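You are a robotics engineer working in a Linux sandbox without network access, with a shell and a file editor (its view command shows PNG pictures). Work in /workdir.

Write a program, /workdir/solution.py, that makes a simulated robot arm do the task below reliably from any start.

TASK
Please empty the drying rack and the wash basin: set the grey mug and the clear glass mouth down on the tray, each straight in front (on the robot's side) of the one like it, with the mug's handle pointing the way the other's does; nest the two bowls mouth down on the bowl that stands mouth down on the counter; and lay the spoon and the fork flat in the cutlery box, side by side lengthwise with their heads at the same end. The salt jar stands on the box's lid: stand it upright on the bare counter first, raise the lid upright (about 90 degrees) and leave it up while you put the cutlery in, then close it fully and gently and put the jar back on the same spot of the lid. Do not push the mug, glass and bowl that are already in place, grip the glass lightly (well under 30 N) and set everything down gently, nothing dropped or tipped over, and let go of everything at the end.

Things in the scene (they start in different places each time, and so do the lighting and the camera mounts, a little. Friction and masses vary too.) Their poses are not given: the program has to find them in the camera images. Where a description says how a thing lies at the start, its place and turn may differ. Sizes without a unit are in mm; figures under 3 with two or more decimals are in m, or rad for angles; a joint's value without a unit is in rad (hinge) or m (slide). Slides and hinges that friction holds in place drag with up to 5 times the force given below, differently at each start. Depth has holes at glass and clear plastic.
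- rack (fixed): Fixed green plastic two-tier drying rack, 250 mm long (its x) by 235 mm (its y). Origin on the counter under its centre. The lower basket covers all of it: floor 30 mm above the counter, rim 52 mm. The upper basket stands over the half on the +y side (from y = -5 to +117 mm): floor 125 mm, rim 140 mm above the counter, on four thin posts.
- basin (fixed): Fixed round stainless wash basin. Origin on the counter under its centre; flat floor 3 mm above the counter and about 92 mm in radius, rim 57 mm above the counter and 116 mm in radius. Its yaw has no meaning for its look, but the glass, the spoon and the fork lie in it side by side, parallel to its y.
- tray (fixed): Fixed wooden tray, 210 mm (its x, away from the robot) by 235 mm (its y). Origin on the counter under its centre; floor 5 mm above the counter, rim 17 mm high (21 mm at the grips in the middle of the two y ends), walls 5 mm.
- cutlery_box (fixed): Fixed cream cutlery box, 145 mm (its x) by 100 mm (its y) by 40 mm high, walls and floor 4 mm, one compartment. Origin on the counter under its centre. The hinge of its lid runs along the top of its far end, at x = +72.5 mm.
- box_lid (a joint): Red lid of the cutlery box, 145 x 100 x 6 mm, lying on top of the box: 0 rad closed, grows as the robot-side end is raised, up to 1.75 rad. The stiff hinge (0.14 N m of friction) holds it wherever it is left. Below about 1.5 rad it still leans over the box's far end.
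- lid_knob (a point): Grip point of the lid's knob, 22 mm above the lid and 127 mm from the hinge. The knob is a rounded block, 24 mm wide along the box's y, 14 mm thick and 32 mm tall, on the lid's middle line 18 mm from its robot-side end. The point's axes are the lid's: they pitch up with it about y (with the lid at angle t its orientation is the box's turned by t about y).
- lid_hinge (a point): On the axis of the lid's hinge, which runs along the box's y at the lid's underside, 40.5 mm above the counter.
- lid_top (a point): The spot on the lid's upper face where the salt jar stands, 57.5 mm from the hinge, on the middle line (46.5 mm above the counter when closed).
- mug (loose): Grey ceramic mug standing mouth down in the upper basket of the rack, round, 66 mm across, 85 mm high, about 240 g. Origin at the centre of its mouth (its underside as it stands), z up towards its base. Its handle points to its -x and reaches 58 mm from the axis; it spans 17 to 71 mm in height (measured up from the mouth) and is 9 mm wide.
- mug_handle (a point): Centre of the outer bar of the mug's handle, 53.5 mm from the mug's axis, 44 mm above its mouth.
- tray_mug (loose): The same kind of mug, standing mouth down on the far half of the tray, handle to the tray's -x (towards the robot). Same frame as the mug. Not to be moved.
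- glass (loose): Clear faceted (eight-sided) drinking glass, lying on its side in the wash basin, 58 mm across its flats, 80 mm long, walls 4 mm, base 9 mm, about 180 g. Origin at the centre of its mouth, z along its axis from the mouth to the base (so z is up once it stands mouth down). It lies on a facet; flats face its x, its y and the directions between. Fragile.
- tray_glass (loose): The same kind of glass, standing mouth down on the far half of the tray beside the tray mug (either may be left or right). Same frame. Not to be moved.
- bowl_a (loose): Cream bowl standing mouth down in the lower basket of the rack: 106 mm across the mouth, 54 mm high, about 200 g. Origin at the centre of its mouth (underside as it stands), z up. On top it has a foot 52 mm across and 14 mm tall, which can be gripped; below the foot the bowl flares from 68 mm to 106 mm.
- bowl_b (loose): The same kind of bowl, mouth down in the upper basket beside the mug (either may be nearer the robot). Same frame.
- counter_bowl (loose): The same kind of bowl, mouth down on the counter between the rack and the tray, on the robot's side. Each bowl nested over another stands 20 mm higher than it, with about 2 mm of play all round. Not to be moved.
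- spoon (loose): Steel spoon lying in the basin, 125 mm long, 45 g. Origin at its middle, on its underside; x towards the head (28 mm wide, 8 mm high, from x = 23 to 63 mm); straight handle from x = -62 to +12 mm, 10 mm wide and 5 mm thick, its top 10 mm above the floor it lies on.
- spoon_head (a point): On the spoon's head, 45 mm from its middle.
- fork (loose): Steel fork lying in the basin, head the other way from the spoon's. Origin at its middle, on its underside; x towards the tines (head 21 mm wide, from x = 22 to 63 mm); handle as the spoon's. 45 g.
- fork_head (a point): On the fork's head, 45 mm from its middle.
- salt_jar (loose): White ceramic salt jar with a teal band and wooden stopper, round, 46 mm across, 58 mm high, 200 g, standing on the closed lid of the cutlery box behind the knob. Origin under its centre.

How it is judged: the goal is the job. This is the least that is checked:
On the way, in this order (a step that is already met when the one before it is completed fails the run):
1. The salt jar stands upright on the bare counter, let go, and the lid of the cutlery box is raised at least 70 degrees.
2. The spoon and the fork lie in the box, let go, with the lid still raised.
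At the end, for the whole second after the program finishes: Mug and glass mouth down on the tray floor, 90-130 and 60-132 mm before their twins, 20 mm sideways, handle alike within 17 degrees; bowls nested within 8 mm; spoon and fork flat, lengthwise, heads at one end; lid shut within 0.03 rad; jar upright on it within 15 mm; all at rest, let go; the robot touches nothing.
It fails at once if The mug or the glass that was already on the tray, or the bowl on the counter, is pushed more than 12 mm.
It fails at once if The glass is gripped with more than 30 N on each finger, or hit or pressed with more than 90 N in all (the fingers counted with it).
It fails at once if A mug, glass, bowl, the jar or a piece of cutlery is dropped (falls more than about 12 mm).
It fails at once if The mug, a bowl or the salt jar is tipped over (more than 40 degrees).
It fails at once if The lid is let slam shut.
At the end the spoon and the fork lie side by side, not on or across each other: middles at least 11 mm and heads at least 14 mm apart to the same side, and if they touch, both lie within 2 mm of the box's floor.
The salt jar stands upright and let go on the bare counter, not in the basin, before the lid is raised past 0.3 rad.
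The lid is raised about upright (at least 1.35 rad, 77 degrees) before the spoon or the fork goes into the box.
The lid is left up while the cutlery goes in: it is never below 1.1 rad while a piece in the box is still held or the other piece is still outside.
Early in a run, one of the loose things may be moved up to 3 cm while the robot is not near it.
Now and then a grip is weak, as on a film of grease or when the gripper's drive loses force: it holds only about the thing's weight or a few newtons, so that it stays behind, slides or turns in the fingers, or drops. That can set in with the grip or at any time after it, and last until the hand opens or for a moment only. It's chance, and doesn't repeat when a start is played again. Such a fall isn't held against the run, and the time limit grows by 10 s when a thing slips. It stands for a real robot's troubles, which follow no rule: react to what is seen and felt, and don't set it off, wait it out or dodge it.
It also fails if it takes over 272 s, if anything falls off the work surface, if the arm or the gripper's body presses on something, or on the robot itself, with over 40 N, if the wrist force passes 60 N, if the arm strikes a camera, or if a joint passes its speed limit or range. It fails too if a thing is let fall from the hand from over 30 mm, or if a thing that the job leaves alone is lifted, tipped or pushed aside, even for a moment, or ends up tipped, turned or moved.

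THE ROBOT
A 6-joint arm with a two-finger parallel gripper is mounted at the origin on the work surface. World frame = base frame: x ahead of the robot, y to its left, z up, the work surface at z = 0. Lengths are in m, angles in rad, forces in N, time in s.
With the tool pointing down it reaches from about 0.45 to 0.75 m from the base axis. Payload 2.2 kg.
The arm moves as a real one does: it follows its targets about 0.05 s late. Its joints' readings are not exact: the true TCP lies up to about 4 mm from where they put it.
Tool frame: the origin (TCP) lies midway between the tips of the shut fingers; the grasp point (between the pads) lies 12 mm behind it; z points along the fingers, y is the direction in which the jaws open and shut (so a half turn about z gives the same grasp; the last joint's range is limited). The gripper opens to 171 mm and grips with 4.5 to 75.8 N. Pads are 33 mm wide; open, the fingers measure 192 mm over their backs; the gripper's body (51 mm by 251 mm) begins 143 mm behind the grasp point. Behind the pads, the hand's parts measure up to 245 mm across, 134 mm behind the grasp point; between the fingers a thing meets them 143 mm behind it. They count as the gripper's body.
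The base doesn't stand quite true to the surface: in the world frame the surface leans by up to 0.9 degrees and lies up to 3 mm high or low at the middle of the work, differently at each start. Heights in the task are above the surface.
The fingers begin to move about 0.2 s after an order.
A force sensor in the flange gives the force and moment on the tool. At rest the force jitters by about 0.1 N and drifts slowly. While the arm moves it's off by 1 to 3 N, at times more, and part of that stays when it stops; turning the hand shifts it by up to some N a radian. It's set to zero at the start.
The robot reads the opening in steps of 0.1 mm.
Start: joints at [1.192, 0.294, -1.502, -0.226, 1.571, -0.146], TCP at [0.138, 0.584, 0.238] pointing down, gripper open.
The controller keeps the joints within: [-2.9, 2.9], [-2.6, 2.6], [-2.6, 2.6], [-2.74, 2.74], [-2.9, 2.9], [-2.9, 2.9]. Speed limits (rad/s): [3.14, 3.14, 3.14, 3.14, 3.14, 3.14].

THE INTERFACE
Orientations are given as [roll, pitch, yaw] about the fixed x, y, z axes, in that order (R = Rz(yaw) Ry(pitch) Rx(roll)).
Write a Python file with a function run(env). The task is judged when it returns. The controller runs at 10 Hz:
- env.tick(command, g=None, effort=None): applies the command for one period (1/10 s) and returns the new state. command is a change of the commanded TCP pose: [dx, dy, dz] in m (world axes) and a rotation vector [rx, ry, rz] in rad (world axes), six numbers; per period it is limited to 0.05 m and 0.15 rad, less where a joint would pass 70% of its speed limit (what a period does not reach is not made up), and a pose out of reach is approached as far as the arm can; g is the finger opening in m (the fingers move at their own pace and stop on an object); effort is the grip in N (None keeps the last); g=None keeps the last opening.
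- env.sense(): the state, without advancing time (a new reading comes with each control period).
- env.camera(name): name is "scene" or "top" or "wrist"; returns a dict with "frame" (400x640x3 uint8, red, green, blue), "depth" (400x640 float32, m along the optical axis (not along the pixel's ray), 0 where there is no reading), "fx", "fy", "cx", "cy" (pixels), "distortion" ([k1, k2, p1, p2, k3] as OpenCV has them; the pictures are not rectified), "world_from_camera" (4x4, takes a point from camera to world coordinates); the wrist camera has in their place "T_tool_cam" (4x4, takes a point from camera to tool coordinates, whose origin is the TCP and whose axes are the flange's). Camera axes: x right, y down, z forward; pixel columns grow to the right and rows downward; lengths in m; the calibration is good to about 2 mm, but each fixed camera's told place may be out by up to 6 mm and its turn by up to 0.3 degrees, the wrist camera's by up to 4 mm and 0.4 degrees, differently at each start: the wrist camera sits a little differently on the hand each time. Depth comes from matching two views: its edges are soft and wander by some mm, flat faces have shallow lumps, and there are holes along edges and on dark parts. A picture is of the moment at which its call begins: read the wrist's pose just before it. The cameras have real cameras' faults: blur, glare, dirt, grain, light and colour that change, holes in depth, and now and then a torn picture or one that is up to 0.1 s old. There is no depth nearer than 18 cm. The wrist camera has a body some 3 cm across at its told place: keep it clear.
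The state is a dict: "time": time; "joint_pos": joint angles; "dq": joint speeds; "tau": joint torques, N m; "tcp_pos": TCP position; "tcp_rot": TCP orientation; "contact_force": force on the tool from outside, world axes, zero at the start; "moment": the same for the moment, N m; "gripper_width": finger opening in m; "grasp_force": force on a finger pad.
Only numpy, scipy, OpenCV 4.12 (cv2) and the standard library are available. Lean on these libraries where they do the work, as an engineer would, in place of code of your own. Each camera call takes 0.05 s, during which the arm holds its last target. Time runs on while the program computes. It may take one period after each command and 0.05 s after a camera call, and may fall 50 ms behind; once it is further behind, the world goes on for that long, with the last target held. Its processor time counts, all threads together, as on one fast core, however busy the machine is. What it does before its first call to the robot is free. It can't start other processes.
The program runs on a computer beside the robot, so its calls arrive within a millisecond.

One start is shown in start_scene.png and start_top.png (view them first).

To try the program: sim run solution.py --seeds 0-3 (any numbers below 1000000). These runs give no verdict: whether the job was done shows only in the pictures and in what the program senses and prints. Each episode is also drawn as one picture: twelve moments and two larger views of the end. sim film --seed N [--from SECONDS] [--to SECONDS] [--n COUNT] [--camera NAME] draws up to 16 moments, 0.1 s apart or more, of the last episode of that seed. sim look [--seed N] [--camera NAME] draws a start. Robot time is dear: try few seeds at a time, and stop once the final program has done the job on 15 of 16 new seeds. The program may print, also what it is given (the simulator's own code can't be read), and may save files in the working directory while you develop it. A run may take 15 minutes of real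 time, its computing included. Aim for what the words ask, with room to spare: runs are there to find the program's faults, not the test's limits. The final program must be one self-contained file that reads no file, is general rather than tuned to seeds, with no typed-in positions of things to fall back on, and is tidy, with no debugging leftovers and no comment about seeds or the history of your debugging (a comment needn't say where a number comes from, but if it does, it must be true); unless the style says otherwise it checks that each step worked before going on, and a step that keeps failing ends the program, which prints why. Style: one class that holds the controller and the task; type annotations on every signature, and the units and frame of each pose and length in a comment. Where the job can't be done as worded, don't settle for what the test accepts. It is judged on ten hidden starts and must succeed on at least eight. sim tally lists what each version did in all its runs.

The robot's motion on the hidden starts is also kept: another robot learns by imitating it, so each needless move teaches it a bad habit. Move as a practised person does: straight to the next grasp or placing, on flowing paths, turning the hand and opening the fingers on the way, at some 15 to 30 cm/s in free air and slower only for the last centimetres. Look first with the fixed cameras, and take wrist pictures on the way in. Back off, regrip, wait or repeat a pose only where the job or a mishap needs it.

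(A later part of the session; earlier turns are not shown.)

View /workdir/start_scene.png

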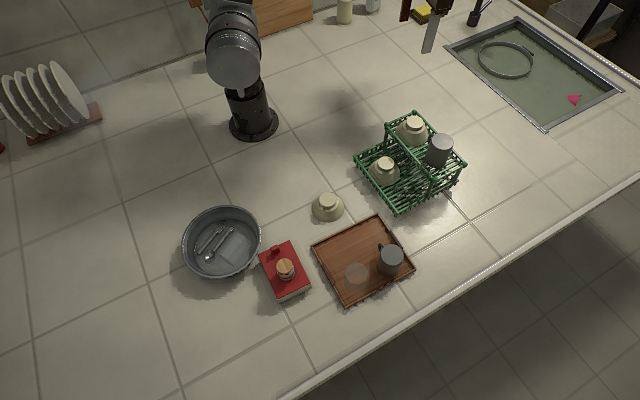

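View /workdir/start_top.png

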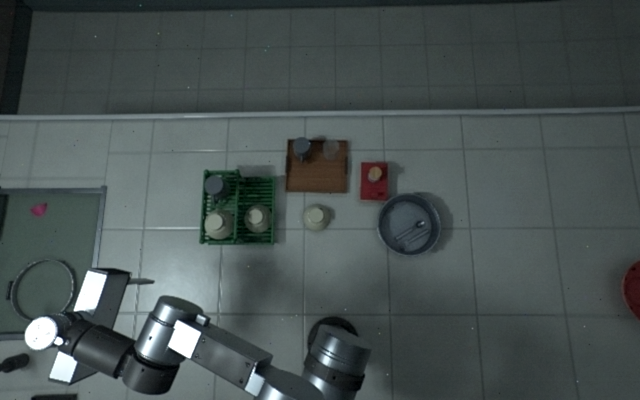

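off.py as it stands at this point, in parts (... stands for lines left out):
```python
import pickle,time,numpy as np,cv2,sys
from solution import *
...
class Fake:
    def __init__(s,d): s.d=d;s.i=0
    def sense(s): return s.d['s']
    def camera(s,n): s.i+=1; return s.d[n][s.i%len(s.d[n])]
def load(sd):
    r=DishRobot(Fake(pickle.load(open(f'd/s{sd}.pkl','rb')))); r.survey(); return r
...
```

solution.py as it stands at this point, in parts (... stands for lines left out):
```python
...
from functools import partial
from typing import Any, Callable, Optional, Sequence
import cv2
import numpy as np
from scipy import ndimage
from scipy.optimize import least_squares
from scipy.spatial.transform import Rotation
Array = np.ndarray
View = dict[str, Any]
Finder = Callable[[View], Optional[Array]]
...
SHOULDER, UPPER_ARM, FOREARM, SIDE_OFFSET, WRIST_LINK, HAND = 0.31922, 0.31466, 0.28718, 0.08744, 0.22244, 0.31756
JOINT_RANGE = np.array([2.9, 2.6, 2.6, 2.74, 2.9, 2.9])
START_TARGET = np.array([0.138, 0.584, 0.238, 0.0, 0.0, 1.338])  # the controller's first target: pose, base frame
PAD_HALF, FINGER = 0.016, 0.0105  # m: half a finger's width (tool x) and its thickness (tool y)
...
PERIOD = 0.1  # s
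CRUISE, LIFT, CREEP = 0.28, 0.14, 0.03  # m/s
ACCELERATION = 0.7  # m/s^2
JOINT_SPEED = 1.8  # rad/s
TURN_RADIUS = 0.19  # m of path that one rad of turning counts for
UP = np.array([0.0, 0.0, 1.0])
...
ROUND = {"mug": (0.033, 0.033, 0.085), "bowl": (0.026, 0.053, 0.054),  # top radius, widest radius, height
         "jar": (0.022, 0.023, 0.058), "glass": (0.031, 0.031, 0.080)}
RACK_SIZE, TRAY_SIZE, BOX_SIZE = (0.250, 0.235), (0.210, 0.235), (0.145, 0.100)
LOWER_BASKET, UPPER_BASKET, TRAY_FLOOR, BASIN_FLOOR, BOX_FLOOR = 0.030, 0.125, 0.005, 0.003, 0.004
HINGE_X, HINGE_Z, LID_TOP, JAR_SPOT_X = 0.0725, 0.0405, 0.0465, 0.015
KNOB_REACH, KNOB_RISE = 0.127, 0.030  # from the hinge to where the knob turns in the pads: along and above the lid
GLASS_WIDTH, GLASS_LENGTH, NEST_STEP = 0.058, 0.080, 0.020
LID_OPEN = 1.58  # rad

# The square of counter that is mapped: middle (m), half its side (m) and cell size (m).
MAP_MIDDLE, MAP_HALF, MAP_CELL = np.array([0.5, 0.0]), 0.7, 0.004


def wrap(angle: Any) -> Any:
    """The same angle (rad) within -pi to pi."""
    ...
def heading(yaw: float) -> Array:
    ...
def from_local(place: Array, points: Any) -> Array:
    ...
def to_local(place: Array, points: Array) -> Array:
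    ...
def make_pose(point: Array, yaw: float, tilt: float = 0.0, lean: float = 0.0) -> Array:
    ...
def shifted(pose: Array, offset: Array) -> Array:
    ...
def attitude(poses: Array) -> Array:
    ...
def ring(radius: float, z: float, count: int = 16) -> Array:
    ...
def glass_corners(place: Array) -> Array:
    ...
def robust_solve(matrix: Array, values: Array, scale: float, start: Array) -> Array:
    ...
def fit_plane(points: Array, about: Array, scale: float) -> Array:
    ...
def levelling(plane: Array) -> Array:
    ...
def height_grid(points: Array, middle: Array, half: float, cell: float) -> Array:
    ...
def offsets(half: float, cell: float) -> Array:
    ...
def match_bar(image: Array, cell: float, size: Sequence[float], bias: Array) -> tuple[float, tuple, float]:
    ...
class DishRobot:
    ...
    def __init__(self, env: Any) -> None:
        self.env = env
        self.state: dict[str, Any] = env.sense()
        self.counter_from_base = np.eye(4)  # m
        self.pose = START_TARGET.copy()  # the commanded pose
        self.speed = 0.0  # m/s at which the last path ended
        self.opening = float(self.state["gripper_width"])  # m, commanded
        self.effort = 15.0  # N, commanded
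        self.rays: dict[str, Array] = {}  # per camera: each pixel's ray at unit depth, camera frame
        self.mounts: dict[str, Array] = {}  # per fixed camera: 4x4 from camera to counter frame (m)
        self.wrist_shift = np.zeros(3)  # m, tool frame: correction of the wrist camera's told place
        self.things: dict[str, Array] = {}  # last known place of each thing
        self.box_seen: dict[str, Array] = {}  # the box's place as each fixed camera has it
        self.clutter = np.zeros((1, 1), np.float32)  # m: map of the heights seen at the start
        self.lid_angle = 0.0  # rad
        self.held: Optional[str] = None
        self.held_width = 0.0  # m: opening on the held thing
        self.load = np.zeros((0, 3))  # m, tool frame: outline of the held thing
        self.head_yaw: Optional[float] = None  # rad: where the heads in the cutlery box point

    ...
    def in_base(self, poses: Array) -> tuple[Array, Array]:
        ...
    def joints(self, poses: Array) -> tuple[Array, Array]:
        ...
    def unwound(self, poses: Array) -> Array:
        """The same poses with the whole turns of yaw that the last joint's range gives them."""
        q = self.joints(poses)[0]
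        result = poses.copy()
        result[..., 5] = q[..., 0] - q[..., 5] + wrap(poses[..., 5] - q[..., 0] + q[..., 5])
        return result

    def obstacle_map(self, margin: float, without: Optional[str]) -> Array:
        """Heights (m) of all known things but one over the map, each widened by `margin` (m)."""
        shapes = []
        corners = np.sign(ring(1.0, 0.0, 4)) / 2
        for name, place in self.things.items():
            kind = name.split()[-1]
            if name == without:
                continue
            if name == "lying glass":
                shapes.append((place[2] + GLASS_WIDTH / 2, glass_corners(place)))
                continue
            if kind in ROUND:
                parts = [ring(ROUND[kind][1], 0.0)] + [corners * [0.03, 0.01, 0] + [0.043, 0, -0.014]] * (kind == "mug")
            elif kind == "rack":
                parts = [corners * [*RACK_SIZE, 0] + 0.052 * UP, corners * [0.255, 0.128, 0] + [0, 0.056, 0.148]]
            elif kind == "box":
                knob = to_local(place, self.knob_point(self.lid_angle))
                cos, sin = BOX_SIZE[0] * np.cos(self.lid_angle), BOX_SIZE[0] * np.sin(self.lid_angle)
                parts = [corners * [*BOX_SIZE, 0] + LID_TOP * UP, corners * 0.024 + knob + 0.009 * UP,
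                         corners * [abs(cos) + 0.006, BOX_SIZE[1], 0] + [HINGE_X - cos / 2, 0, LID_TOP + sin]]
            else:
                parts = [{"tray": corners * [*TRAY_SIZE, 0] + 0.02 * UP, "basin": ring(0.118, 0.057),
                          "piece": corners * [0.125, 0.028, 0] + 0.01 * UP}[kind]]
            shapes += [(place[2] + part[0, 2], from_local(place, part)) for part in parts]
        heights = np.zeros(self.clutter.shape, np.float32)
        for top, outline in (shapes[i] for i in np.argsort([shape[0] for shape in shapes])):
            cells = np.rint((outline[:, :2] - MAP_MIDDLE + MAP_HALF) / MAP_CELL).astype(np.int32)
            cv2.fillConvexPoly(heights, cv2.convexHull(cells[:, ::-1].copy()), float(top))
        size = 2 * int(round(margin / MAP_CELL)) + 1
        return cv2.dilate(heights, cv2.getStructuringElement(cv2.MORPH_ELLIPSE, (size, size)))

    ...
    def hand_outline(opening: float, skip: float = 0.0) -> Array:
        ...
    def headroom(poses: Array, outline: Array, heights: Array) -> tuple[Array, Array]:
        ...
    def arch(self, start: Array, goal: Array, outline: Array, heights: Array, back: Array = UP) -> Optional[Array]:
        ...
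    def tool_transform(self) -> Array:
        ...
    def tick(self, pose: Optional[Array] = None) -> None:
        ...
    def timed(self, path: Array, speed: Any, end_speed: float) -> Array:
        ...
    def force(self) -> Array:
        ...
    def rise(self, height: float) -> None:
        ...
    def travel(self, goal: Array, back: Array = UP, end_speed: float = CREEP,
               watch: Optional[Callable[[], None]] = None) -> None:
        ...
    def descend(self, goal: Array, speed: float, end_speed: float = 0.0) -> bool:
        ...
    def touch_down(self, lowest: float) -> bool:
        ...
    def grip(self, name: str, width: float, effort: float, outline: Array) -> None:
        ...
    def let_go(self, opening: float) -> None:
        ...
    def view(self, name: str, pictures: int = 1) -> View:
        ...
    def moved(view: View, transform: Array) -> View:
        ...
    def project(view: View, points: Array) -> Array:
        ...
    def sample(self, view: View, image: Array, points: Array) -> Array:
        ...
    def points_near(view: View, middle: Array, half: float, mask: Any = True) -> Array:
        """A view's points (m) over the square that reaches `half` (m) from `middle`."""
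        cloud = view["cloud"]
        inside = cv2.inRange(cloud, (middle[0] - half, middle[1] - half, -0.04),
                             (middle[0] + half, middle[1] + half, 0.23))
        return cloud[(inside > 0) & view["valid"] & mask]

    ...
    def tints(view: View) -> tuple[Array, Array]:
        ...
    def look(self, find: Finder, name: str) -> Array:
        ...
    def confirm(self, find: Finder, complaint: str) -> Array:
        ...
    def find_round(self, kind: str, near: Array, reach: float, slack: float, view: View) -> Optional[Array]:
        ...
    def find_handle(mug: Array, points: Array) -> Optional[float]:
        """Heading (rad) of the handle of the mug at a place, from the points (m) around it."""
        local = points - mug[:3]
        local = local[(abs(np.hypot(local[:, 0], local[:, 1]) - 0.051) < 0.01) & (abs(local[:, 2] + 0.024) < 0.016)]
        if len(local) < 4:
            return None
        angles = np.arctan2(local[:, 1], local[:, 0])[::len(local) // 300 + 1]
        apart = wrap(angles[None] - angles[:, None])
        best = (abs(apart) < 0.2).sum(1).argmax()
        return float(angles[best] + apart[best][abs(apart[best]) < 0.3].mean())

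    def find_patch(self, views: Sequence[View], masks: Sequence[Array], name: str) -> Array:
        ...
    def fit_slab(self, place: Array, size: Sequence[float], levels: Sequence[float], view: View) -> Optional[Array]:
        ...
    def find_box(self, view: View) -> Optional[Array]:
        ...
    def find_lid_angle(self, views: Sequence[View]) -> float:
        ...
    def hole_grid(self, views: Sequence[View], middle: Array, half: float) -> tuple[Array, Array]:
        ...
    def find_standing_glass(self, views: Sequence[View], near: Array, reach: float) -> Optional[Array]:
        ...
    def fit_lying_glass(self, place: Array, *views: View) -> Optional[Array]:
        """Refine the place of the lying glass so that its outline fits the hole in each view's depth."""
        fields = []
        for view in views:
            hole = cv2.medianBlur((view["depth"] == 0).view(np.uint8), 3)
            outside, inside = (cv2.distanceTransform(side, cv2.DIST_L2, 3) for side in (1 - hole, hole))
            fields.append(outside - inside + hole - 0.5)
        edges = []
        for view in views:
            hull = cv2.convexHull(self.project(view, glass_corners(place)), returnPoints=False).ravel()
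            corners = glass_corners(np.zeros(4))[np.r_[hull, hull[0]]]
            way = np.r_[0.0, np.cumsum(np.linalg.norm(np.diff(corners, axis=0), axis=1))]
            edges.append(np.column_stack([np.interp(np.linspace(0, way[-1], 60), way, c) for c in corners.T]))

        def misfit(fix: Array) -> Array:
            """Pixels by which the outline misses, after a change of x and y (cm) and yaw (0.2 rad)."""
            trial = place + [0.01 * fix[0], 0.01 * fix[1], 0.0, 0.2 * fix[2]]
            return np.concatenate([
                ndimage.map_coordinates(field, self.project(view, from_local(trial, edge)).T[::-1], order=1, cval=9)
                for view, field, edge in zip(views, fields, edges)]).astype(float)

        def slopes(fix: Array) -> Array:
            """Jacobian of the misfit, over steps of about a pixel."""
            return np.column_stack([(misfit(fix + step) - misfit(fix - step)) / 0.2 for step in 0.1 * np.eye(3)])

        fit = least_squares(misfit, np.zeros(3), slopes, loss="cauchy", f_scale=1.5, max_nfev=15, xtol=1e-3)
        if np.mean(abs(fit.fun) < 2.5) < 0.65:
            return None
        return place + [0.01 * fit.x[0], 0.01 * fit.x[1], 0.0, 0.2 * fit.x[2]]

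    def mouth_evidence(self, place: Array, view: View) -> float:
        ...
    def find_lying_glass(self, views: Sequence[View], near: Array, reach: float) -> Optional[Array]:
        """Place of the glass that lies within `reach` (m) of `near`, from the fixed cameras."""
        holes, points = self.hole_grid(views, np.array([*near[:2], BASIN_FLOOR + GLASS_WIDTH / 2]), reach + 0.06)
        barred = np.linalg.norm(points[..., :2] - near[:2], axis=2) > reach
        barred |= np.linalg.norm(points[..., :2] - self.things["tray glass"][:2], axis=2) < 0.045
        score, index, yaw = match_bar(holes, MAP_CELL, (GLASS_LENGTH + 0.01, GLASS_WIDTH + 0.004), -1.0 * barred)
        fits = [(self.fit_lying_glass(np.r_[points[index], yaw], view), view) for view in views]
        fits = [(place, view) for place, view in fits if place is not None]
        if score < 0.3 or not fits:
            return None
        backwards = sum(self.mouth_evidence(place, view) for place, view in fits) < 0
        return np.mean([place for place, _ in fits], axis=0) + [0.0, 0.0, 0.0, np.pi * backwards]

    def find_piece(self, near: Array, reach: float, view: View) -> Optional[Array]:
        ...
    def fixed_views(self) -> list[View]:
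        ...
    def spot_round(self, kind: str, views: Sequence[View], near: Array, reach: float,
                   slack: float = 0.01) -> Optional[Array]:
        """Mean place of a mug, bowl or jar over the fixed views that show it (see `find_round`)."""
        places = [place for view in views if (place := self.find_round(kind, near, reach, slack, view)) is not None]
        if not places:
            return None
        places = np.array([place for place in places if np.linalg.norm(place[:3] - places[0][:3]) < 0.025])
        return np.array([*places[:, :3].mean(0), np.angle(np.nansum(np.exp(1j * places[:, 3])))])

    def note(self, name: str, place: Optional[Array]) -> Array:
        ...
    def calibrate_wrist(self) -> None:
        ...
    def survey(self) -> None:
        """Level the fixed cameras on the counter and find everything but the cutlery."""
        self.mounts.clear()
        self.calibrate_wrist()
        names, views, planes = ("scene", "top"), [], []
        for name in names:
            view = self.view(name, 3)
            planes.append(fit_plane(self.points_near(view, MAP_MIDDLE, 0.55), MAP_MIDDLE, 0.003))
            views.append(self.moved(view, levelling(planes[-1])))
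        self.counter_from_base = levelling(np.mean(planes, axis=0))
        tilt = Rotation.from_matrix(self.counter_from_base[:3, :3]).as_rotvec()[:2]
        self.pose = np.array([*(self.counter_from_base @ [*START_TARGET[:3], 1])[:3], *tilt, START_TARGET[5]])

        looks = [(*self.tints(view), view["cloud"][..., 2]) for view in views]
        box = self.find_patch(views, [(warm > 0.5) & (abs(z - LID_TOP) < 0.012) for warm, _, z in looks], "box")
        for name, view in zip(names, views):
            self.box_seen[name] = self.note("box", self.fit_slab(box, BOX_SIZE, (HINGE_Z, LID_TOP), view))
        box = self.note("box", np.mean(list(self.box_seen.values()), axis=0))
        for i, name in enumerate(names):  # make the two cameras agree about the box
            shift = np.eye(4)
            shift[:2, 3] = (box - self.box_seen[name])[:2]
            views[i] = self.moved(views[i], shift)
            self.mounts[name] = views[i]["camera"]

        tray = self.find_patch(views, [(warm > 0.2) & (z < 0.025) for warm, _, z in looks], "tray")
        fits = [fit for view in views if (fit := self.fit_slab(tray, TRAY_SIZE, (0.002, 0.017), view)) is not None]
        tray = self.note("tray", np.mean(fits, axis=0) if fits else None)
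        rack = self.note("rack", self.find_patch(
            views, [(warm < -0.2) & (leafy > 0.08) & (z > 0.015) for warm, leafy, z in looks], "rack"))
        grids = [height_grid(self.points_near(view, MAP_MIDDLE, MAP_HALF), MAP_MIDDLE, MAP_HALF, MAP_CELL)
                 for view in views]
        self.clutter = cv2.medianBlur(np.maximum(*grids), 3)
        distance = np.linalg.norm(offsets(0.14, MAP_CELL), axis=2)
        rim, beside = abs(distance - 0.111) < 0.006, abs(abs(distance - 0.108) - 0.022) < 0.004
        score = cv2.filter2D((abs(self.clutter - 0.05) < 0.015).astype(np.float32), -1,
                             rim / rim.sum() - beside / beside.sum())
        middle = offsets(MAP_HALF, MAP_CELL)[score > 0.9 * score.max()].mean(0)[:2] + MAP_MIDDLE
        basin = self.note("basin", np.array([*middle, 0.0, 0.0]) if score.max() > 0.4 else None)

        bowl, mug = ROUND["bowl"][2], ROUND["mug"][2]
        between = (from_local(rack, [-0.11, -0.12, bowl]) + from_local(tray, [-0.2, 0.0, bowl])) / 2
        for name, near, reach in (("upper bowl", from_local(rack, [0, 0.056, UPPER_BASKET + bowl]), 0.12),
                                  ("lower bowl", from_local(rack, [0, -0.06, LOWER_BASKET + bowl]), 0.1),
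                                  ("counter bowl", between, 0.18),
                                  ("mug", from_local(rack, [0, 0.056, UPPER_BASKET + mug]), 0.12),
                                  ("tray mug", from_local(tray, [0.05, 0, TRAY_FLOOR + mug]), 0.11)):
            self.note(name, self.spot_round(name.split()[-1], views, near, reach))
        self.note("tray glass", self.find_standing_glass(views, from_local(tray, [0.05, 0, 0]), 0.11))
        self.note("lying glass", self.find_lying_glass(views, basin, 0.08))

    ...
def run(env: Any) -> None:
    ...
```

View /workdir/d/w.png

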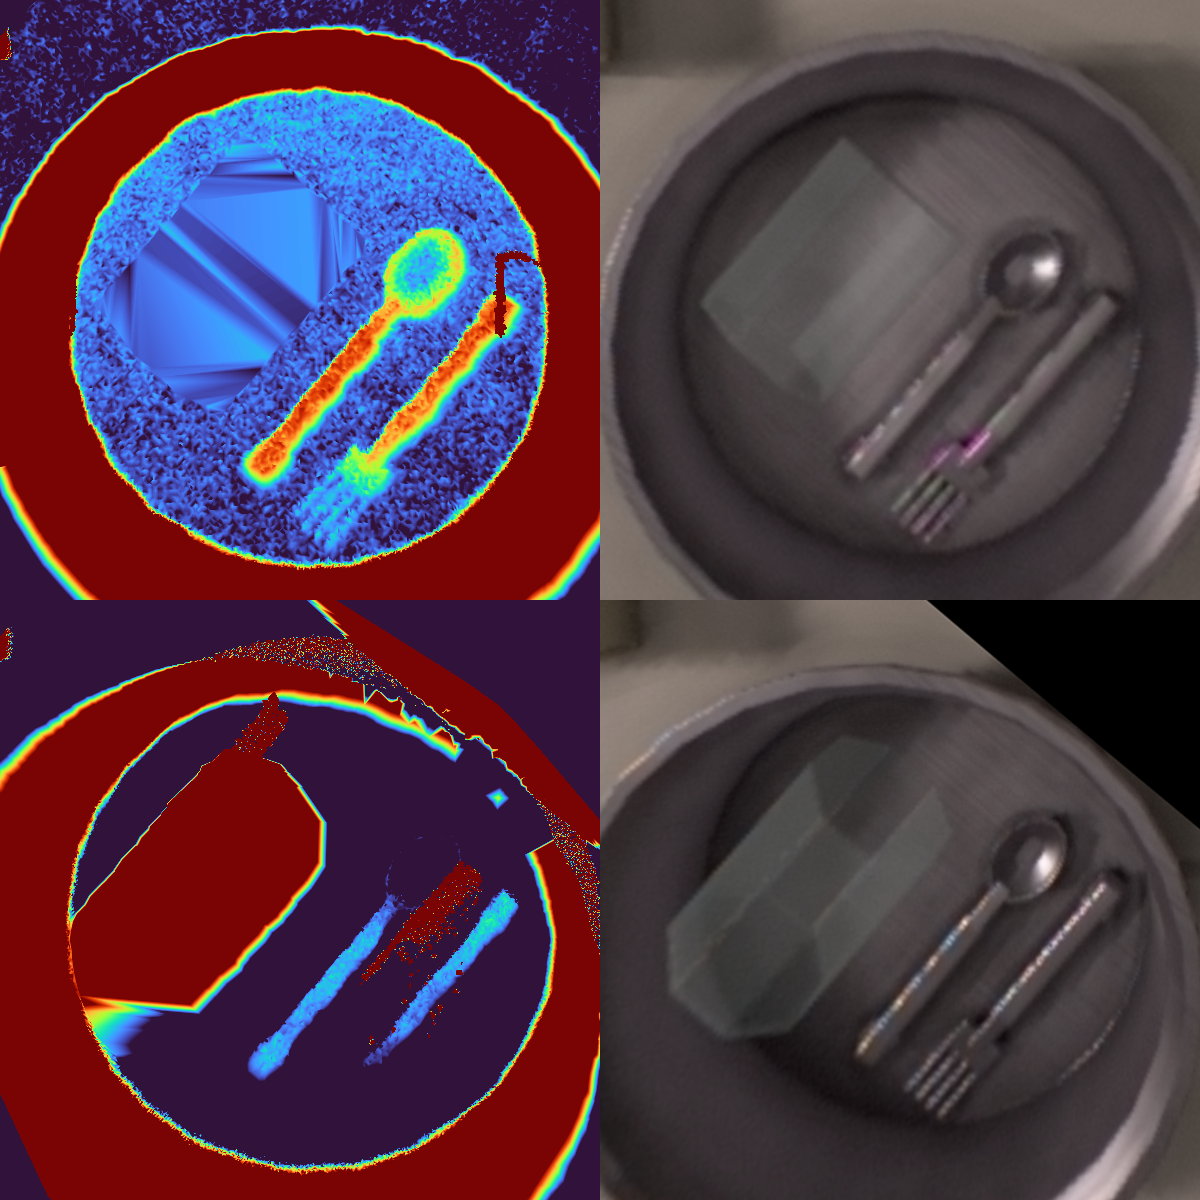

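```bash
cd /workdir; python3 - <<'E'
s=open('solution.py').read()
s=s.replace('''    def obstacle_map(''','''    def knob_point(self, angle: float) -> Array:
        """Where (m) the knob is held when the lid stands at `angle` (rad)."""
        cos, sin = np.cos(angle), np.sin(angle)
        return from_local(self.things["box"], [HINGE_X - KNOB_REACH * cos + KNOB_RISE * sin, 0.0,
                                               HINGE_Z + KNOB_REACH * sin + KNOB_RISE * cos])

    def obstacle_map(''')
s=s.replace('''TRAY_FLOOR + mug]), 0.11)):''','''TRAY_FLOOR + mug]), 0.11),
                                  ("jar", from_local(box, [JAR_SPOT_X, 0, LID_TOP + ROUND["jar"][2]]), 0.05)):''')
open('solution.py','w').write(s)
E
OMP_NUM_THREADS=1 python3 off.py
```

View /workdir/d/w.png

```text
0 0.41 [ 0.7 -0.8  0.6] box [ 0.58  -0.193 -0.053] tm [56 53] -0.07 tg [ 51 -57] lb [ 30 -56] ub [59 58] m [-60  55] -2.8 g [  0 -39] 3.01 [242, 14]
1 0.38 [ 0.2  2.5 -0.1] box [ 0.61  -0.135  0.002] tm [ 52 -57] -0.07 tg [53 56] lb [ 37 -66] ub [62 49] m [-56  47] 2.2 g [ -3 -39] 1.01 [55, 20]
2 0.45 [ 1.9 -0.6  0.4] box [ 0.592 -0.181  0.023] tm [ 54 -57] 1.45 tg [56 57] lb [ 42 -59] ub [58 57] m [-64  53] 2.1 g [  0 -45] -1.22 [0, 122]
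3 0.42 [-1.4  0.4  2.1] box [ 0.556 -0.175  0.076] tm [55 56] -0.10 tg [ 53 -49] lb [ 50 -55] ub [-59  60] m [56 59] 2.1 g [ -2 -46] -0.70 [56, 90]
4 0.42 [-2.4  0.1 -3.1] box [ 0.544 -0.189 -0.022] tm [ 54 -53] -1.26 tg [57 58] lb [ 16 -47] ub [65 65] m [-54  67] 2.6 g [  0 -45] -0.59 [52, 96]
5 0.39 [-3.6 -1.  -1.9] box [ 0.617 -0.151  0.059] tm [54 53] -0.14 tg [ 55 -56] lb [  5 -67] ub [70 48] m [-48  46] -2.0 g [  2 -44] -1.31 [0, 128]
6 0.34 [-0.9 -1.5  2.4] box [ 0.608 -0.156  0.053] tm [51 50] -0.06 tg [ 56 -58] lb [ 45 -60] ub [-68  57] m [54 55] 2.1 g [ -1 -42] 0.62 [80, 0]
7 0.35 [-1.4  1.3  1.6] box [ 0.583 -0.227  0.003] tm [58 53] -0.04 tg [ 53 -57] lb [-33 -63] ub [62 52] m [-59  49] -2.9 g [  2 -41] -2.69 [262, 0]
8 the fixed cameras do not find the mug
9 0.35 [-1.7 -1.5  0.7] box [ 0.606 -0.192  0.051] tm [ 52 -54] 0.00 tg [54 56] lb [ 43 -66] ub [66 49] m [-57  43] -1.9 g [  1 -43] -2.10 [129, 21]
10 0.35 [ 0.9  2.7 -2.3] box [ 0.6   -0.205  0.075] tm [52 54] -0.01 tg [ 53 -53] lb [ 15 -61] ub [61 55] m [-53  52] 2.6 g [  4 -42] -2.50 [232, 0]
11 0.35 [ 1.7 -1.3 -0.1] box [ 0.557 -0.259  0.047] tm [56 55] 0.03 tg [ 56 -57] lb [ 51 -64] ub [62 49] m [-59  46] -2.2 g [ -1 -46] -0.86 [29, 100]
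12 0.36 [-2.2  0.8  2.2] box [ 0.584 -0.23  -0.012] tm [53 54] -0.04 tg [ 54 -53] lb [-32 -69] ub [-53  48] m [66 46] 2.7 g [  2 -46] -1.02 [10, 119]
13 0.34 [-1.4 -2.1  2. ] box [ 0.586 -0.218 -0.019] tm [ 54 -56] -0.04 tg [54 54] lb [ 12 -66] ub [65 49] m [-57  45] -1.7 g [  0 -45] -1.55 [0, 80]
14 0.35 [ 0.7 -1.1 -0.4] box [ 0.576 -0.196  0.   ] tm [ 54 -51] -0.04 tg [53 58] lb [ 35 -70] ub [-58  49] m [58 44] 2.2 g [  3 -39] 2.79 [203, 22]
15 the fixed cameras do not find the mug
16 0.36 [1.4 0.4 1.8] box [ 0.55  -0.193  0.071] tm [ 54 -56] -0.04 tg [55 53] lb [ 43 -63] ub [-50  50] m [65 50] -2.7 g [  3 -42] -2.58 [284, 0]
17 0.35 [-3.1  0.6  3. ] box [ 0.577 -0.146 -0.074] tm [54 52] -0.09 tg [ 54 -57] lb [-30 -61] ub [-57  53] m [60 49] 2.5 g [  0 -38] 2.12 [16, 54]
18 0.37 [ 1.5 -0.4  2.4] box [ 0.61  -0.138 -0.071] tm [52 56] -1.43 tg [ 53 -53] lb [ 51 -65] ub [63 49] m [-56  50] -2.8 g [  1 -39] 2.11 [20, 54]
19 0.37 [ 0.1  2.  -0.3] box [ 0.537 -0.172  0.014] tm [55 49] -0.06 tg [ 51 -58] lb [ 39 -57] ub [-55  60] m [60 55] 1.8 g [  0 -37] 1.75 [0, 54]
```

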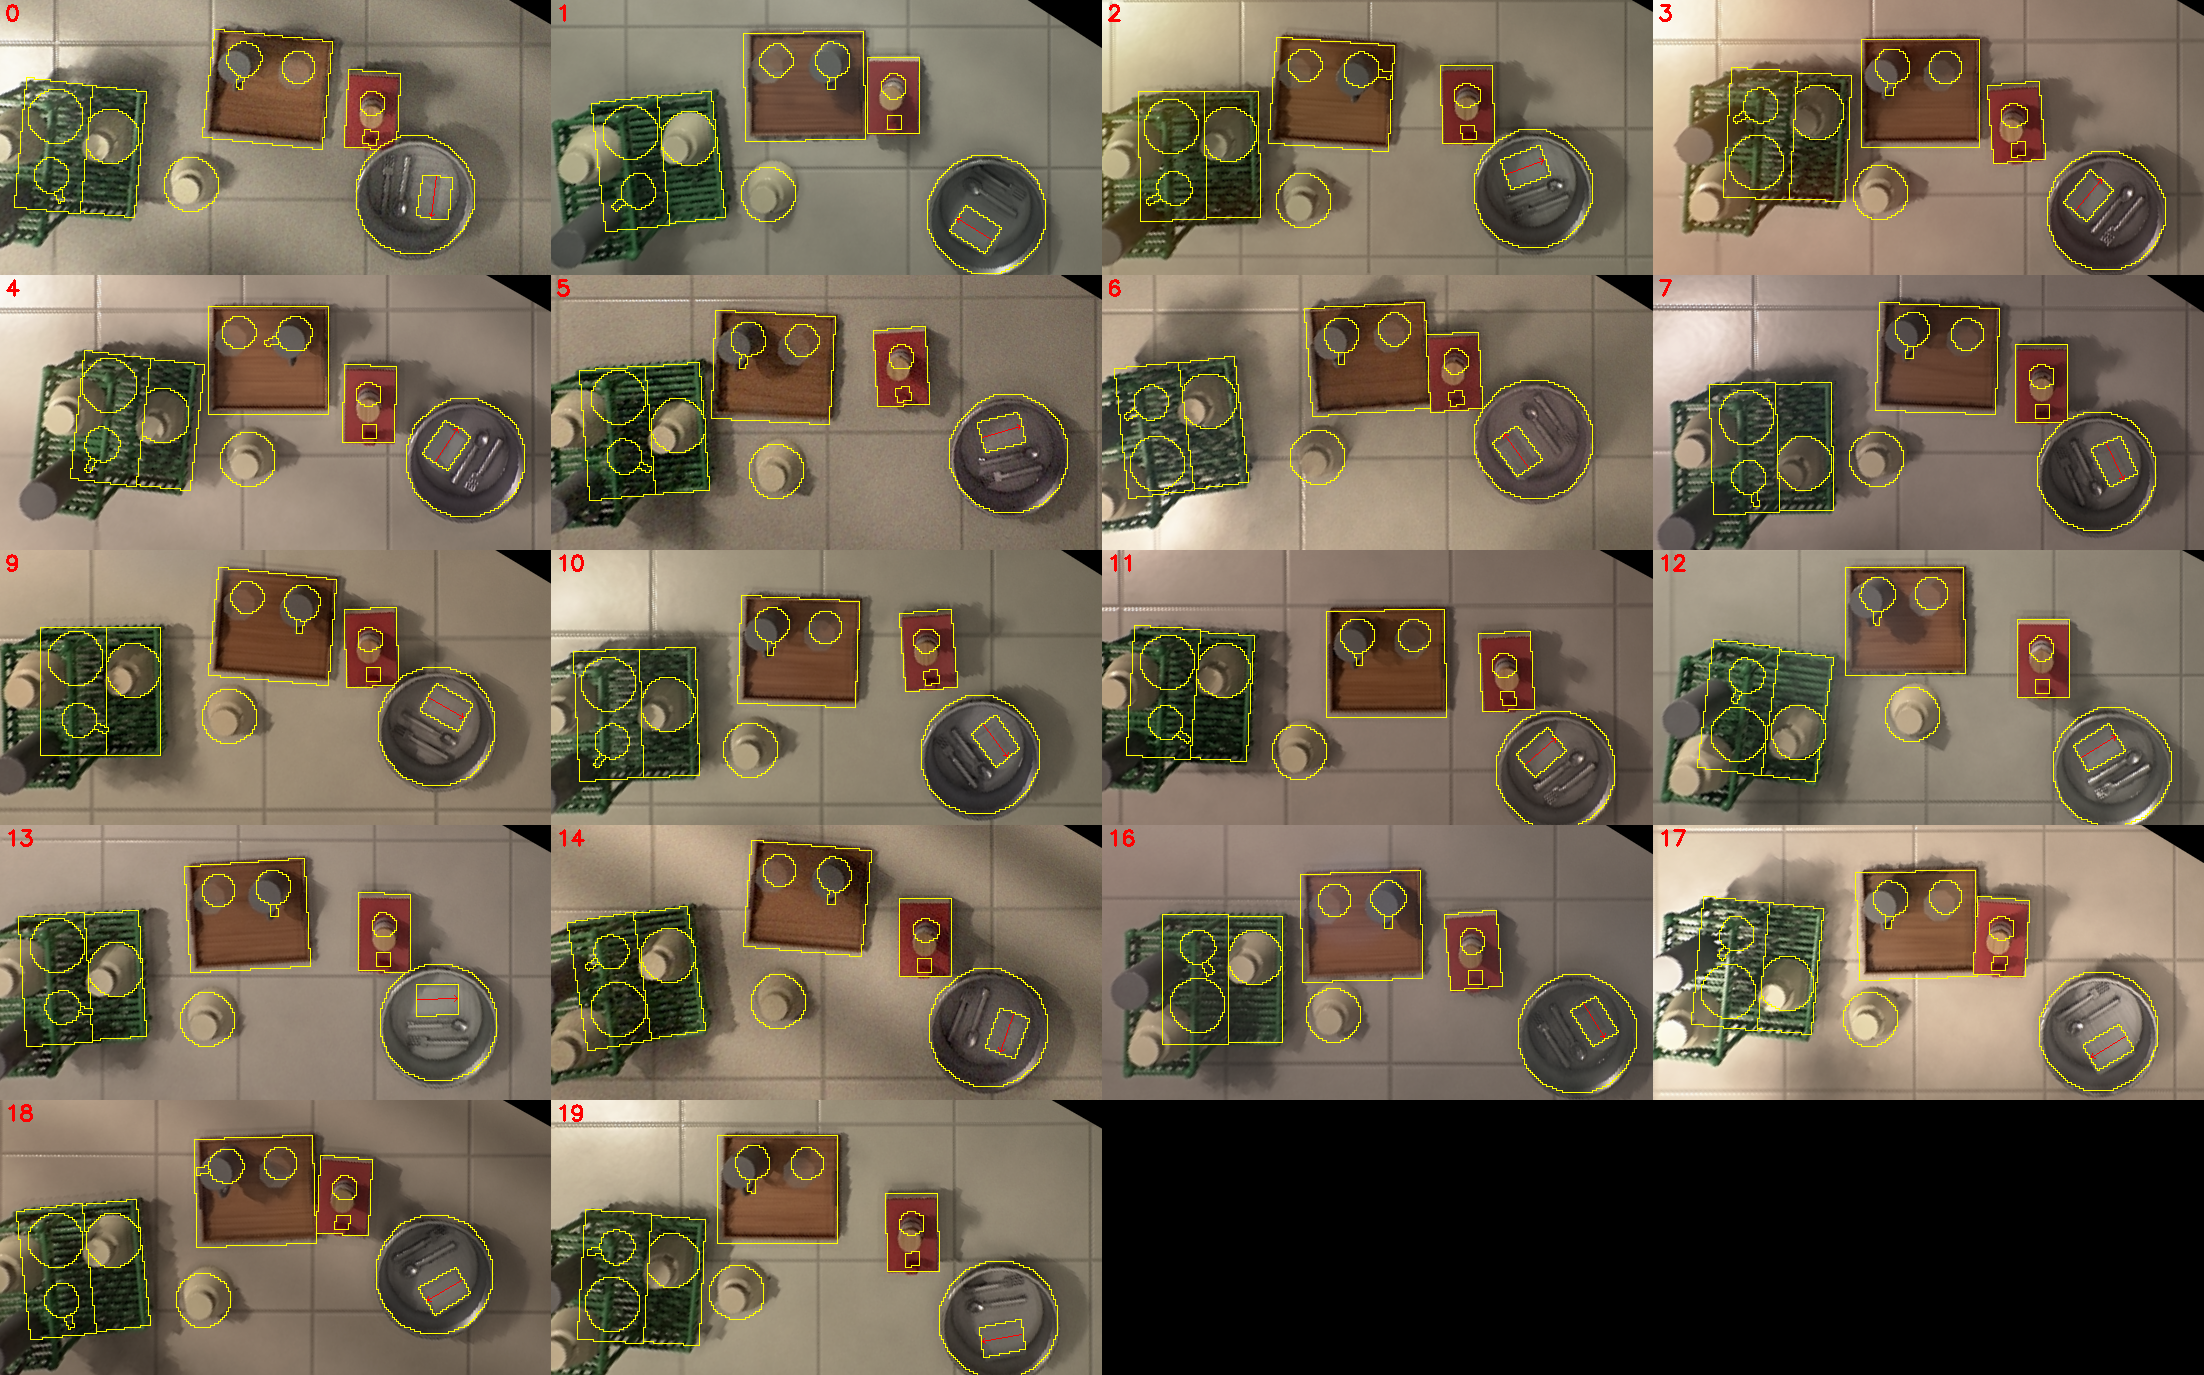

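```bash
cd /workdir; cat > task.txt <<'E'
    def tray_spot(self, twin: str, views: Sequence[View]) -> Array:
        """The point (m) of the tray's floor straight in front of the tray mug or the tray glass."""
        tray, last = self.things["tray"], self.things[twin]
        seen = (self.spot_round("mug", views, last, 0.04) if twin == "tray mug"
                else self.find_standing_glass(views, last, 0.04))
        if seen is not None:
            last[:2] = seen[:2]
        x, y, _ = to_local(tray, last[:3])
        limit = np.array(TRAY_SIZE) / 2 - 0.044
        return from_local(tray, [*np.clip([x - 0.108, y], -limit, limit), TRAY_FLOOR])

    def bare_spot(self) -> Array:
        """A point (m) of bare counter close to the box, out of the way of the hand's other work."""
        taken = (self.obstacle_map(0.0, "jar") > 0) | (abs(self.clutter) > 0.012)
        room = ndimage.distance_transform_edt(~ndimage.binary_opening(taken)) * MAP_CELL
        cells = offsets(MAP_HALF, MAP_CELL) + [*MAP_MIDDLE, self.things["box"][2]]
        cost = np.linalg.norm(cells - from_local(self.things["box"], [0.04, -0.08, 0.0]), axis=2)
        cost[(room < 0.065) | (abs(np.linalg.norm(cells, axis=2) - 0.59) > 0.15)] = np.inf
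        if np.isinf(cost.min()):
            raise RuntimeError("there is no bare counter for the jar")
        return cells[np.unravel_index(cost.argmin(), cost.shape)]

    # ------------------------------------------------------------------ round things

    def cheapest(self, picks: Array, puts: Array) -> int:
        """Index of the pair of poses, to pick at and to put at, that the arm reaches with the least turning."""
        now, (first, margin), (second, other) = self.joints(self.pose)[0], self.joints(picks), self.joints(puts)
        cost = abs(first - now).max(1) + abs(second - first).max(1)
        return int(np.argmin(cost + 100 * np.maximum(0.05 - np.minimum(margin, other), 0)))

    def pick_round(self, name: str, yaw_for: Callable[[Array], float], depth: float, lift: float) -> Array:
        """Take a mug, bowl or jar from above, `depth` (m) below its top, and lift it by `lift` (m).
        Returns the place at which it stood."""
        kind = name.split()[-1]
        top, widest, height = ROUND[kind]
        place = self.things[name]
        self.opening = 2 * top + 0.05
        self.travel(make_pose(place[:3] + 0.06 * UP, yaw_for(place)))
        if name == "jar" and not self.box_measured:
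            self.measure_box()
        place = self.things[name] = self.look(partial(self.find_round, kind, place, 0.05, 0.016), name)
        self.opening = 2 * top + 0.02
        if not self.descend(make_pose(place[:3] - depth * UP, yaw_for(place)), LIFT):
            raise RuntimeError(f"the fingers met something on the way to the {name}")
        outline = [ring(widest, -height)] + [np.array([[0.058, 0.0, 0.017 - height]])] * (kind == "mug")
        self.grip(name, 2 * top, 16.0, from_local(place, np.vstack(outline)))
        self.held_top = (place[:3] - self.pose[:3]) @ attitude(self.pose) * [1, 0, 1]
        self.held_turn = place[3] - self.pose[5]
        self.rise(lift)
        return place

    def above(self, seat: Array, yaw: float, gap: float) -> Array:
        """The pose that holds the round thing in the hand `gap` (m) over the point `seat` (m)."""
        pose = make_pose(seat + (ROUND[self.held.split()[-1]][2] + gap) * UP, yaw)
        return shifted(pose, -attitude(pose) @ self.held_top)

    def put_round(self, seat: Array, yaw: float) -> None:
        """From just above it, stand the held mug, bowl or jar on the point `seat` (m) and see that it stands."""
        name, kind = self.held, self.held.split()[-1]
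        top, _, height = ROUND[kind]
        goal = self.above(seat, yaw, 0.006)
        if self.descend(goal, LIFT, 0.015) and not self.touch_down(goal[2] - 0.02):
            raise RuntimeError(f"the {name} finds nothing to stand on")
        self.things[name] = np.array([*(seat + height * UP), yaw + self.held_turn])
        self.let_go(2 * top + 0.02)
        self.rise(0.015 - self.held_top[2])
        self.things[name] = self.confirm(partial(self.find_round, kind, self.things[name], 0.012, 0.008),
                                         f"the {name} does not stand where it was put")

    def nest_bowl(self, name: str, onto: str) -> None:
        """Nest a bowl from the rack over another."""
        def yaw_for(_: Array) -> float:
            """Jaws along the rack, and the camera on the side of the stack."""
            return self.things["rack"][3] - 1.25

        sightings: list[Array] = []

        def watch() -> None:
            """Sight the stack while it shows ahead of the held bowl."""
            ahead, aside, below = (self.things[onto][:3] - self.pose[:3]) @ attitude(self.pose)
            if len(sightings) < 3 and 0.075 < ahead < 0.12 + 0.28 * below and abs(aside) < 0.2:
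                place = self.find_round("bowl", self.things[onto], 0.045, 0.016, self.view("wrist"))
                sightings.extend([] if place is None else [place])

        if self.held != name:
            self.pick_round(name, yaw_for, 0.0115, 0.032)
        yaw, down = self.pose[5], (NEST_STEP - ROUND["bowl"][2]) * UP
        self.travel(self.above(self.things[onto][:3] + down, yaw, 0.055), end_speed=0.1, watch=watch)
        if sightings:
            self.things[onto] = np.median(sightings + [self.things[onto]] * (len(sightings) == 2), axis=0)
        self.put_round(self.things[onto][:3] + down, yaw)

    def move_mug(self) -> None:
        """Stand the mug in front of the tray mug, handles alike."""
        handle = self.things["tray mug"][3]
        seat = self.tray_spot("tray mug", [])

        def yaw_for(mug: Array) -> float:
            """Jaws across the handle's direction."""
            turns = (0.0, np.pi)
            return mug[3] + turns[self.cheapest(np.array([make_pose(mug, mug[3] + turn) for turn in turns]),
                                                np.array([make_pose(seat, handle + turn) for turn in turns]))]

        if self.held != "mug":
            self.pick_round("mug", yaw_for, 0.042, 0.03)
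        seat, yaw = self.tray_spot("tray mug", self.fixed_views()), handle - self.held_turn
        self.travel(self.above(seat, yaw, 0.05), end_speed=LIFT)
        self.put_round(seat, yaw)
        if abs(wrap(self.things["mug"][3] - handle)) > 0.2:
            raise RuntimeError("the mug's handle points the wrong way")

    def measure_box(self) -> None:
        """Find the shut box with the wrist camera, and take its height for the tray's too."""
        self.things["box"] = self.look(self.find_box, "box")
        self.things["tray"][2], self.box_measured = self.things["box"][2], True

    def move_jar(self, to_lid: bool) -> None:
        """Stand the jar on the bare counter, or back on its spot of the lid."""
        def yaw_for(_: Array) -> float:
            """Jaws across the box, clear of the knob."""
            return self.things["box"][3]

        if self.held != "jar":
            self.pick_round("jar", yaw_for, 0.036, 0.02)
        box = self.things["box"]
        seat = from_local(box, [JAR_SPOT_X, 0.0, LID_TOP]) if to_lid else self.bare_spot()
        self.travel(self.above(seat, box[3], 0.035), end_speed=0.12)
        self.put_round(seat, box[3])

    # ------------------------------------------------------------------ the glass

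    @staticmethod
    def glass_grasp(point: Array, lean: float, tilt: float, turn: float) -> Array:
        """The pose that holds the glass at `point` (m), jaws level, leaning by `tilt` towards `lean` (rad)."""
        pose = make_pose(point, lean + turn, tilt, lean)
        return shifted(pose, -0.006 * (np.cos(tilt) * UP + np.sin(tilt) * heading(lean)))

    def glass_pick_pose(self, tilt: float, turn: float) -> Array:
        """The pose that takes the lying glass at its centre of mass, leaning by `tilt` (rad) towards its base."""
        glass = self.things["lying glass"]
        return self.glass_grasp(from_local(glass, [GLASS_GRIP, 0.0, 0.0]), glass[3], tilt, turn)

    def plan_glass(self, seat: Array) -> tuple[float, float, float]:
        """Share the glass's quarter turn between picking and putting on `seat` (m), as reach and room allow.
        Returns the tilt and the hand's half turn at the pick, and the heading it leans to at the put (rad)."""
        point = seat + (GLASS_LENGTH / 2 + GLASS_GRIP) * UP
        plans = [(tilt, turn, lean) for tilt in np.radians(np.arange(20, 65, 5)) for turn in (0.0, np.pi)
                 for lean in np.radians(np.arange(0, 360, 12))]
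        grasps = {plan[:2]: self.glass_pick_pose(*plan[:2]) for plan in plans if plan[2] == 0}
        picks = self.unwound(np.array([grasps[plan[:2]] for plan in plans]))
        puts = self.unwound(np.array([self.glass_grasp(point, lean, np.pi / 2 - tilt, turn + np.pi)
                                      for tilt, turn, lean in plans]))
        hovers = picks - GLASS_HOVER * np.pad(attitude(picks)[:, :, 2], ((0, 0), (0, 3)))
        stops = [hovers, picks, shifted(picks, 0.04 * UP), shifted(puts, 0.06 * UP), puts]
        q, margins = self.joints(np.vstack(stops))
        q, margin = q.reshape(len(stops), -1, 6), margins.reshape(len(stops), -1).min(0)
        heights, hand = self.obstacle_map(0.008, "lying glass"), self.hand_outline(GLASS_WIDTH + 0.018)
        room = np.minimum(self.headroom(puts, hand, heights)[0].min(1),
                          self.headroom(picks, self.hand_outline(GLASS_WIDTH + 0.018, 0.1), heights)[0].min(1))
        cost = (abs(q[0] - self.joints(self.pose)[0]).max(1) + abs(q[-1] - q[1]).max(1) + 0.5 * abs(q[-1, :, 5])
                + 10 * np.maximum(0.2 - margin, 0) + 200 * np.maximum(0.014 - room, 0)
                + 2 * abs(np.array(plans)[:, 0] - np.pi / 4))
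        heights = self.obstacle_map(0.012, "lying glass")
        for i in [i for i in np.argsort(cost) if margin[i] > 0.01 and room[i] > 0.005][:25]:
            load = (glass_corners(self.things["lying glass"]) - picks[i, :3]) @ attitude(picks[i])
            outline = np.vstack([self.hand_outline(GLASS_WIDTH), load])
            if self.arch(stops[2][i], shifted(puts[i], 0.05 * UP), outline, heights) is not None:
                return plans[i]
        raise RuntimeError("the arm cannot turn the glass over from where it lies")

    def move_glass(self) -> None:
        """Take the lying glass with a leaning hand, turn it mouth down on the way and stand it on the tray."""
        seat = self.tray_spot("tray glass", [])
        if not self.held:
            tilt, turn, _ = self.glass_plan = self.plan_glass(seat)
            pose = self.glass_pick_pose(tilt, turn)
            back = -attitude(pose)[:, 2]
            self.opening = GLASS_WIDTH + 0.05
            self.travel(shifted(pose, GLASS_HOVER * back), back)
            glass = self.things["lying glass"] = self.look(partial(self.fit_lying_glass, self.things["lying glass"]), "glass")
            self.opening = GLASS_WIDTH + 0.016
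            if not self.descend(self.glass_pick_pose(tilt, turn), LIFT):
                raise RuntimeError("the fingers met something on the way to the glass")
            self.grip("lying glass", GLASS_WIDTH, 14.0, glass_corners(glass))
            self.rise(0.04)
        tilt, turn, lean = self.glass_plan
        seat = self.tray_spot("tray glass", self.fixed_views())
        goal = self.glass_grasp(seat + (GLASS_LENGTH / 2 + GLASS_GRIP) * UP, lean, np.pi / 2 - tilt, turn + np.pi)
        self.travel(shifted(goal, 0.05 * UP), end_speed=0.12)
        if self.descend(shifted(goal, 0.008 * UP), 0.12, 0.015) and not self.touch_down(goal[2] - 0.015):
            raise RuntimeError("the glass finds nothing to stand on")
        self.let_go(GLASS_WIDTH + 0.018)
        del self.things["lying glass"]
        self.things["glass"] = np.array([*(seat + GLASS_LENGTH * UP), 0.0])
        self.rise(0.06)

    # ------------------------------------------------------------------ the lid and the cutlery

    def swing_lid(self, goal: float) -> None:
        """Take the knob from above and lead it round the hinge to the angle `goal` (rad); it turns in the pads."""
        def knob_pose(angle: float) -> Array:
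            """The pose that holds the knob with the lid at `angle` (rad)."""
            return make_pose(self.knob_point(angle) - 0.009 * UP, self.things["box"][3])

        start = self.lid_angle
        self.opening = 0.046
        self.travel(shifted(knob_pose(start), 0.045 * UP), end_speed=0.12)
        if not self.descend(knob_pose(start), 0.12):
            raise RuntimeError("the fingers met something on the way to the knob")
        self.grip("knob", 0.024, 20.0, np.zeros((0, 3)))
        angles = np.linspace(start, max(goal, 0.04), 40)
        path = self.unwound(np.array([knob_pose(angle) for angle in angles]))
        for pose in self.timed(path, np.minimum(0.15, CREEP + 0.4 * abs(angles)), 0.0):
            self.tick(pose)
        if goal == 0.0:
            self.touch_down(knob_pose(-0.06)[2])
        self.lid_angle = goal
        self.let_go(0.046)
        self.rise(0.035)

    def move_piece(self, side: float) -> None:
        """Lay the next piece of cutlery lengthwise in the box, `side` (m) along the box's y from its middle."""
        box = self.things["box"]

        def choose(piece: Array) -> tuple[float, float]:
            """The hand's turn (rad) from the piece's heading, and the heading for its head in the box."""
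            heads = (box[3], box[3] + np.pi) if self.head_yaw is None else (self.head_yaw,)
            ways = [(turn, head) for turn in (0.0, np.pi) for head in heads]
            return ways[self.cheapest(np.array([make_pose(piece, piece[3] + turn) for turn, _ in ways]),
                                      np.array([make_pose(box, head + turn) for turn, head in ways]))]

        if not self.held:
            piece = self.pieces[0]
            self.opening = 0.085
            self.travel(make_pose(piece[:3] + 0.1 * UP, piece[3] + choose(piece)[0]))
            piece = self.pieces[0] = self.look(partial(self.find_piece, piece, 0.04), "cutlery")
            self.held_turn, self.head_yaw = choose(piece)
            self.opening = 0.024
            if not self.descend(make_pose(from_local(piece, [PIECE_GRIP, 0, 0.0025]), piece[3] + self.held_turn), LIFT):
                raise RuntimeError("the fingers met something on the way to the cutlery")
            ends = np.sign(ring(1.0, 0.0, 4)) * [0.063, 0.014, 0.0]
            self.grip("piece", 0.010, 25.0, from_local(piece, np.vstack([ends, ends / 2])))
            self.rise(0.03)
        goal = make_pose(from_local(box, [0.0, side, BOX_FLOOR + 0.0025]) + PIECE_GRIP * heading(self.head_yaw),
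                         self.head_yaw + self.held_turn)
        self.travel(shifted(goal, 0.06 * UP), end_speed=0.1)
        if self.descend(shifted(goal, 0.006 * UP), 0.1, 0.015):
            self.touch_down(goal[2] - 0.008)
        self.let_go(0.021)
        self.rise(0.05)
        self.pieces.pop(0)

    # ------------------------------------------------------------------ the job

    def work(self) -> None:
        """Do the steps in order."""
        self.survey()
        glass, basin = self.things["lying glass"], self.things["basin"]
        across = heading(glass[3] + np.pi / 2) * np.sign(to_local(glass, basin[:3])[1])
        self.pieces = [np.r_[basin[:3] + 0.012 * across, glass[3]], np.r_[basin[:3] + 0.046 * across, glass[3] + np.pi]]
        for title, step in [
                ("bowl", partial(self.nest_bowl, "upper bowl", "counter bowl")),
                ("bowl", partial(self.nest_bowl, "lower bowl", "upper bowl")),
                ("jar", partial(self.move_jar, False)), ("glass", self.move_glass),
                ("lid", partial(self.swing_lid, LID_OPEN)),
                ("piece", partial(self.move_piece, 0.017)), ("piece", partial(self.move_piece, -0.017)),
                ("lid", partial(self.swing_lid, 0.0)), ("jar", partial(self.move_jar, True)), ("mug", self.move_mug)]:
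            step()
E
python3 - <<'E'
s=open('solution.py').read()
s=s.replace('    #TASK\n',open('task.txt').read())
s=s.replace('''LID_OPEN = 1.58  # rad
''','''GLASS_GRIP, PIECE_GRIP = 0.008, -0.003  # where they are held: from the middle towards the base or the head
GLASS_HOVER = 0.095  # m back along the fingers from which the glass is looked at
LID_OPEN = 1.58  # rad
''')
s=s.replace('''        self.head_yaw: O''','''        self.held_top = np.zeros(3)  # m, tool frame: middle of the held round thing's top
        self.held_turn = 0.0  # rad between the held thing's yaw and the hand's
        self.box_measured = False
        self.head_yaw: O''')
s=s.replace("slack: float = 0.01)","slack: float = 0.014)").replace("half, 0.23))","half, 0.235))")
s=s.replace('''        self.note("tray glass"''','''        self.things["tray mug"][3] = tray[3] + np.pi
        self.note("tray glass"''')
s=s.replace('''        best = (abs(apart) < 0.2).sum(1).argmax()''','''        best = (2 * (abs(apart) < 0.2).sum(1) - (abs(apart) < 0.6).sum(1)).argmax()''')
open('solution.py','w').write(s)
E
cat > a5.py <<'E'
from off import *
import solution
ev=np.linalg.eigvalsh
for sd in (8,15):
    r=DishRobot(Fake(pickle.load(open(f'd/s{sd}.pkl','rb'))))
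    try: r.survey()
    except RuntimeError as e: print(e)
    def f(a): print('  radii',2*np.sqrt(ev(a)));return ev(a)
    np.linalg.eigvalsh=f
    n=from_local(r.things['rack'],[0,.056,.21]);print(r.things['rack'])
    for v in r.fixed_views(): print(r.find_round('mug',n,.12,.03,v))
    np.linalg.eigvalsh=ev
for sd in (0,1,2,3,6,11,12,14,17,18):
  r=load(sd);T0=dict(r.things)
  for mode in('mugfirst','muglast'):
    T=r.things=dict(T0);cb=T['counter bowl'];T['upper bowl']=cb+[0,0,.02,0];T['lower bowl']=cb+[0,0,.04,0]
    T['jar']=np.r_[r.bare_spot()+.058*UP,0]
    if mode=='mugfirst':T['mug']=np.r_[r.tray_spot('tray mug',[])+.085*UP,np.pi]
    r.pose=make_pose(T['jar'],0);o=[];t=time.time()
    for y in np.radians(np.arange(-180,180,20)):
        T['lying glass']=np.r_[T['basin'][:3]+.043*heading(y+np.pi/2)+.032*UP,y]
        try: p=r.plan_glass(r.tray_spot('tray glass',[]));o.append('%2d/%3d'%(round(np.degrees(p[0])),round(np.degrees(p[2]))))
        except RuntimeError: o.append('  --  ')
    print('%2d'%sd,mode[3],*o,'%.2f'%((time.time()-t)/18))
E
OMP_NUM_THREADS=1 python3 a5.py
```

```text
the fixed cameras do not find the mug
[0.507 0.362 0.    0.083]
None
  radii [0.026 0.032]
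None
[ 0.496  0.35   0.    -0.036]
None
  radii [0.029 0.032]
[0.439 0.393 0.209 2.337]
numpy/_core/fromnumeric.py:3860: RuntimeWarning: Mean of empty slice.
  return _methods._mean(a, axis=axis, dtype=dtype,
numpy/_core/_methods.py:144: RuntimeWarning: invalid value encountered in scalar divide
  ret = ret.dtype.type(ret / rcount)
Traceback (most recent call last):
  File "/workdir/a5.py", line 22, in <module>
    try: p=r.plan_glass(r.tray_spot('tray glass',[]));o.append('%2d/%3d'%(round(np.degrees(p[0])),round(np.degrees(p[2]))))
                        ~~~~~~~~~~~^^^^^^^^^^^^^^^^^
  File "/workdir/solution.py", line 805, in tray_spot
    else self.find_standing_glass(views, last, 0.04))
         ~~~~~~~~~~~~~~~~~~~~~~~~^^^^^^^^^^^^^^^^^^^
  File "/workdir/solution.py", line 611, in find_standing_glass
    score[np.linalg.norm(points[..., :2] - near[:2], axis=2) > reach] = 0
    ~~~~~^^^^^^^^^^^^^^^^^^^^^^^^^^^^^^^^^^^^^^^^^^^^^^^^^^^^^^^^^^^^
IndexError: boolean index did not match indexed array along axis 0; size of axis is 4 but size of corresponding boolean axis is 51
```

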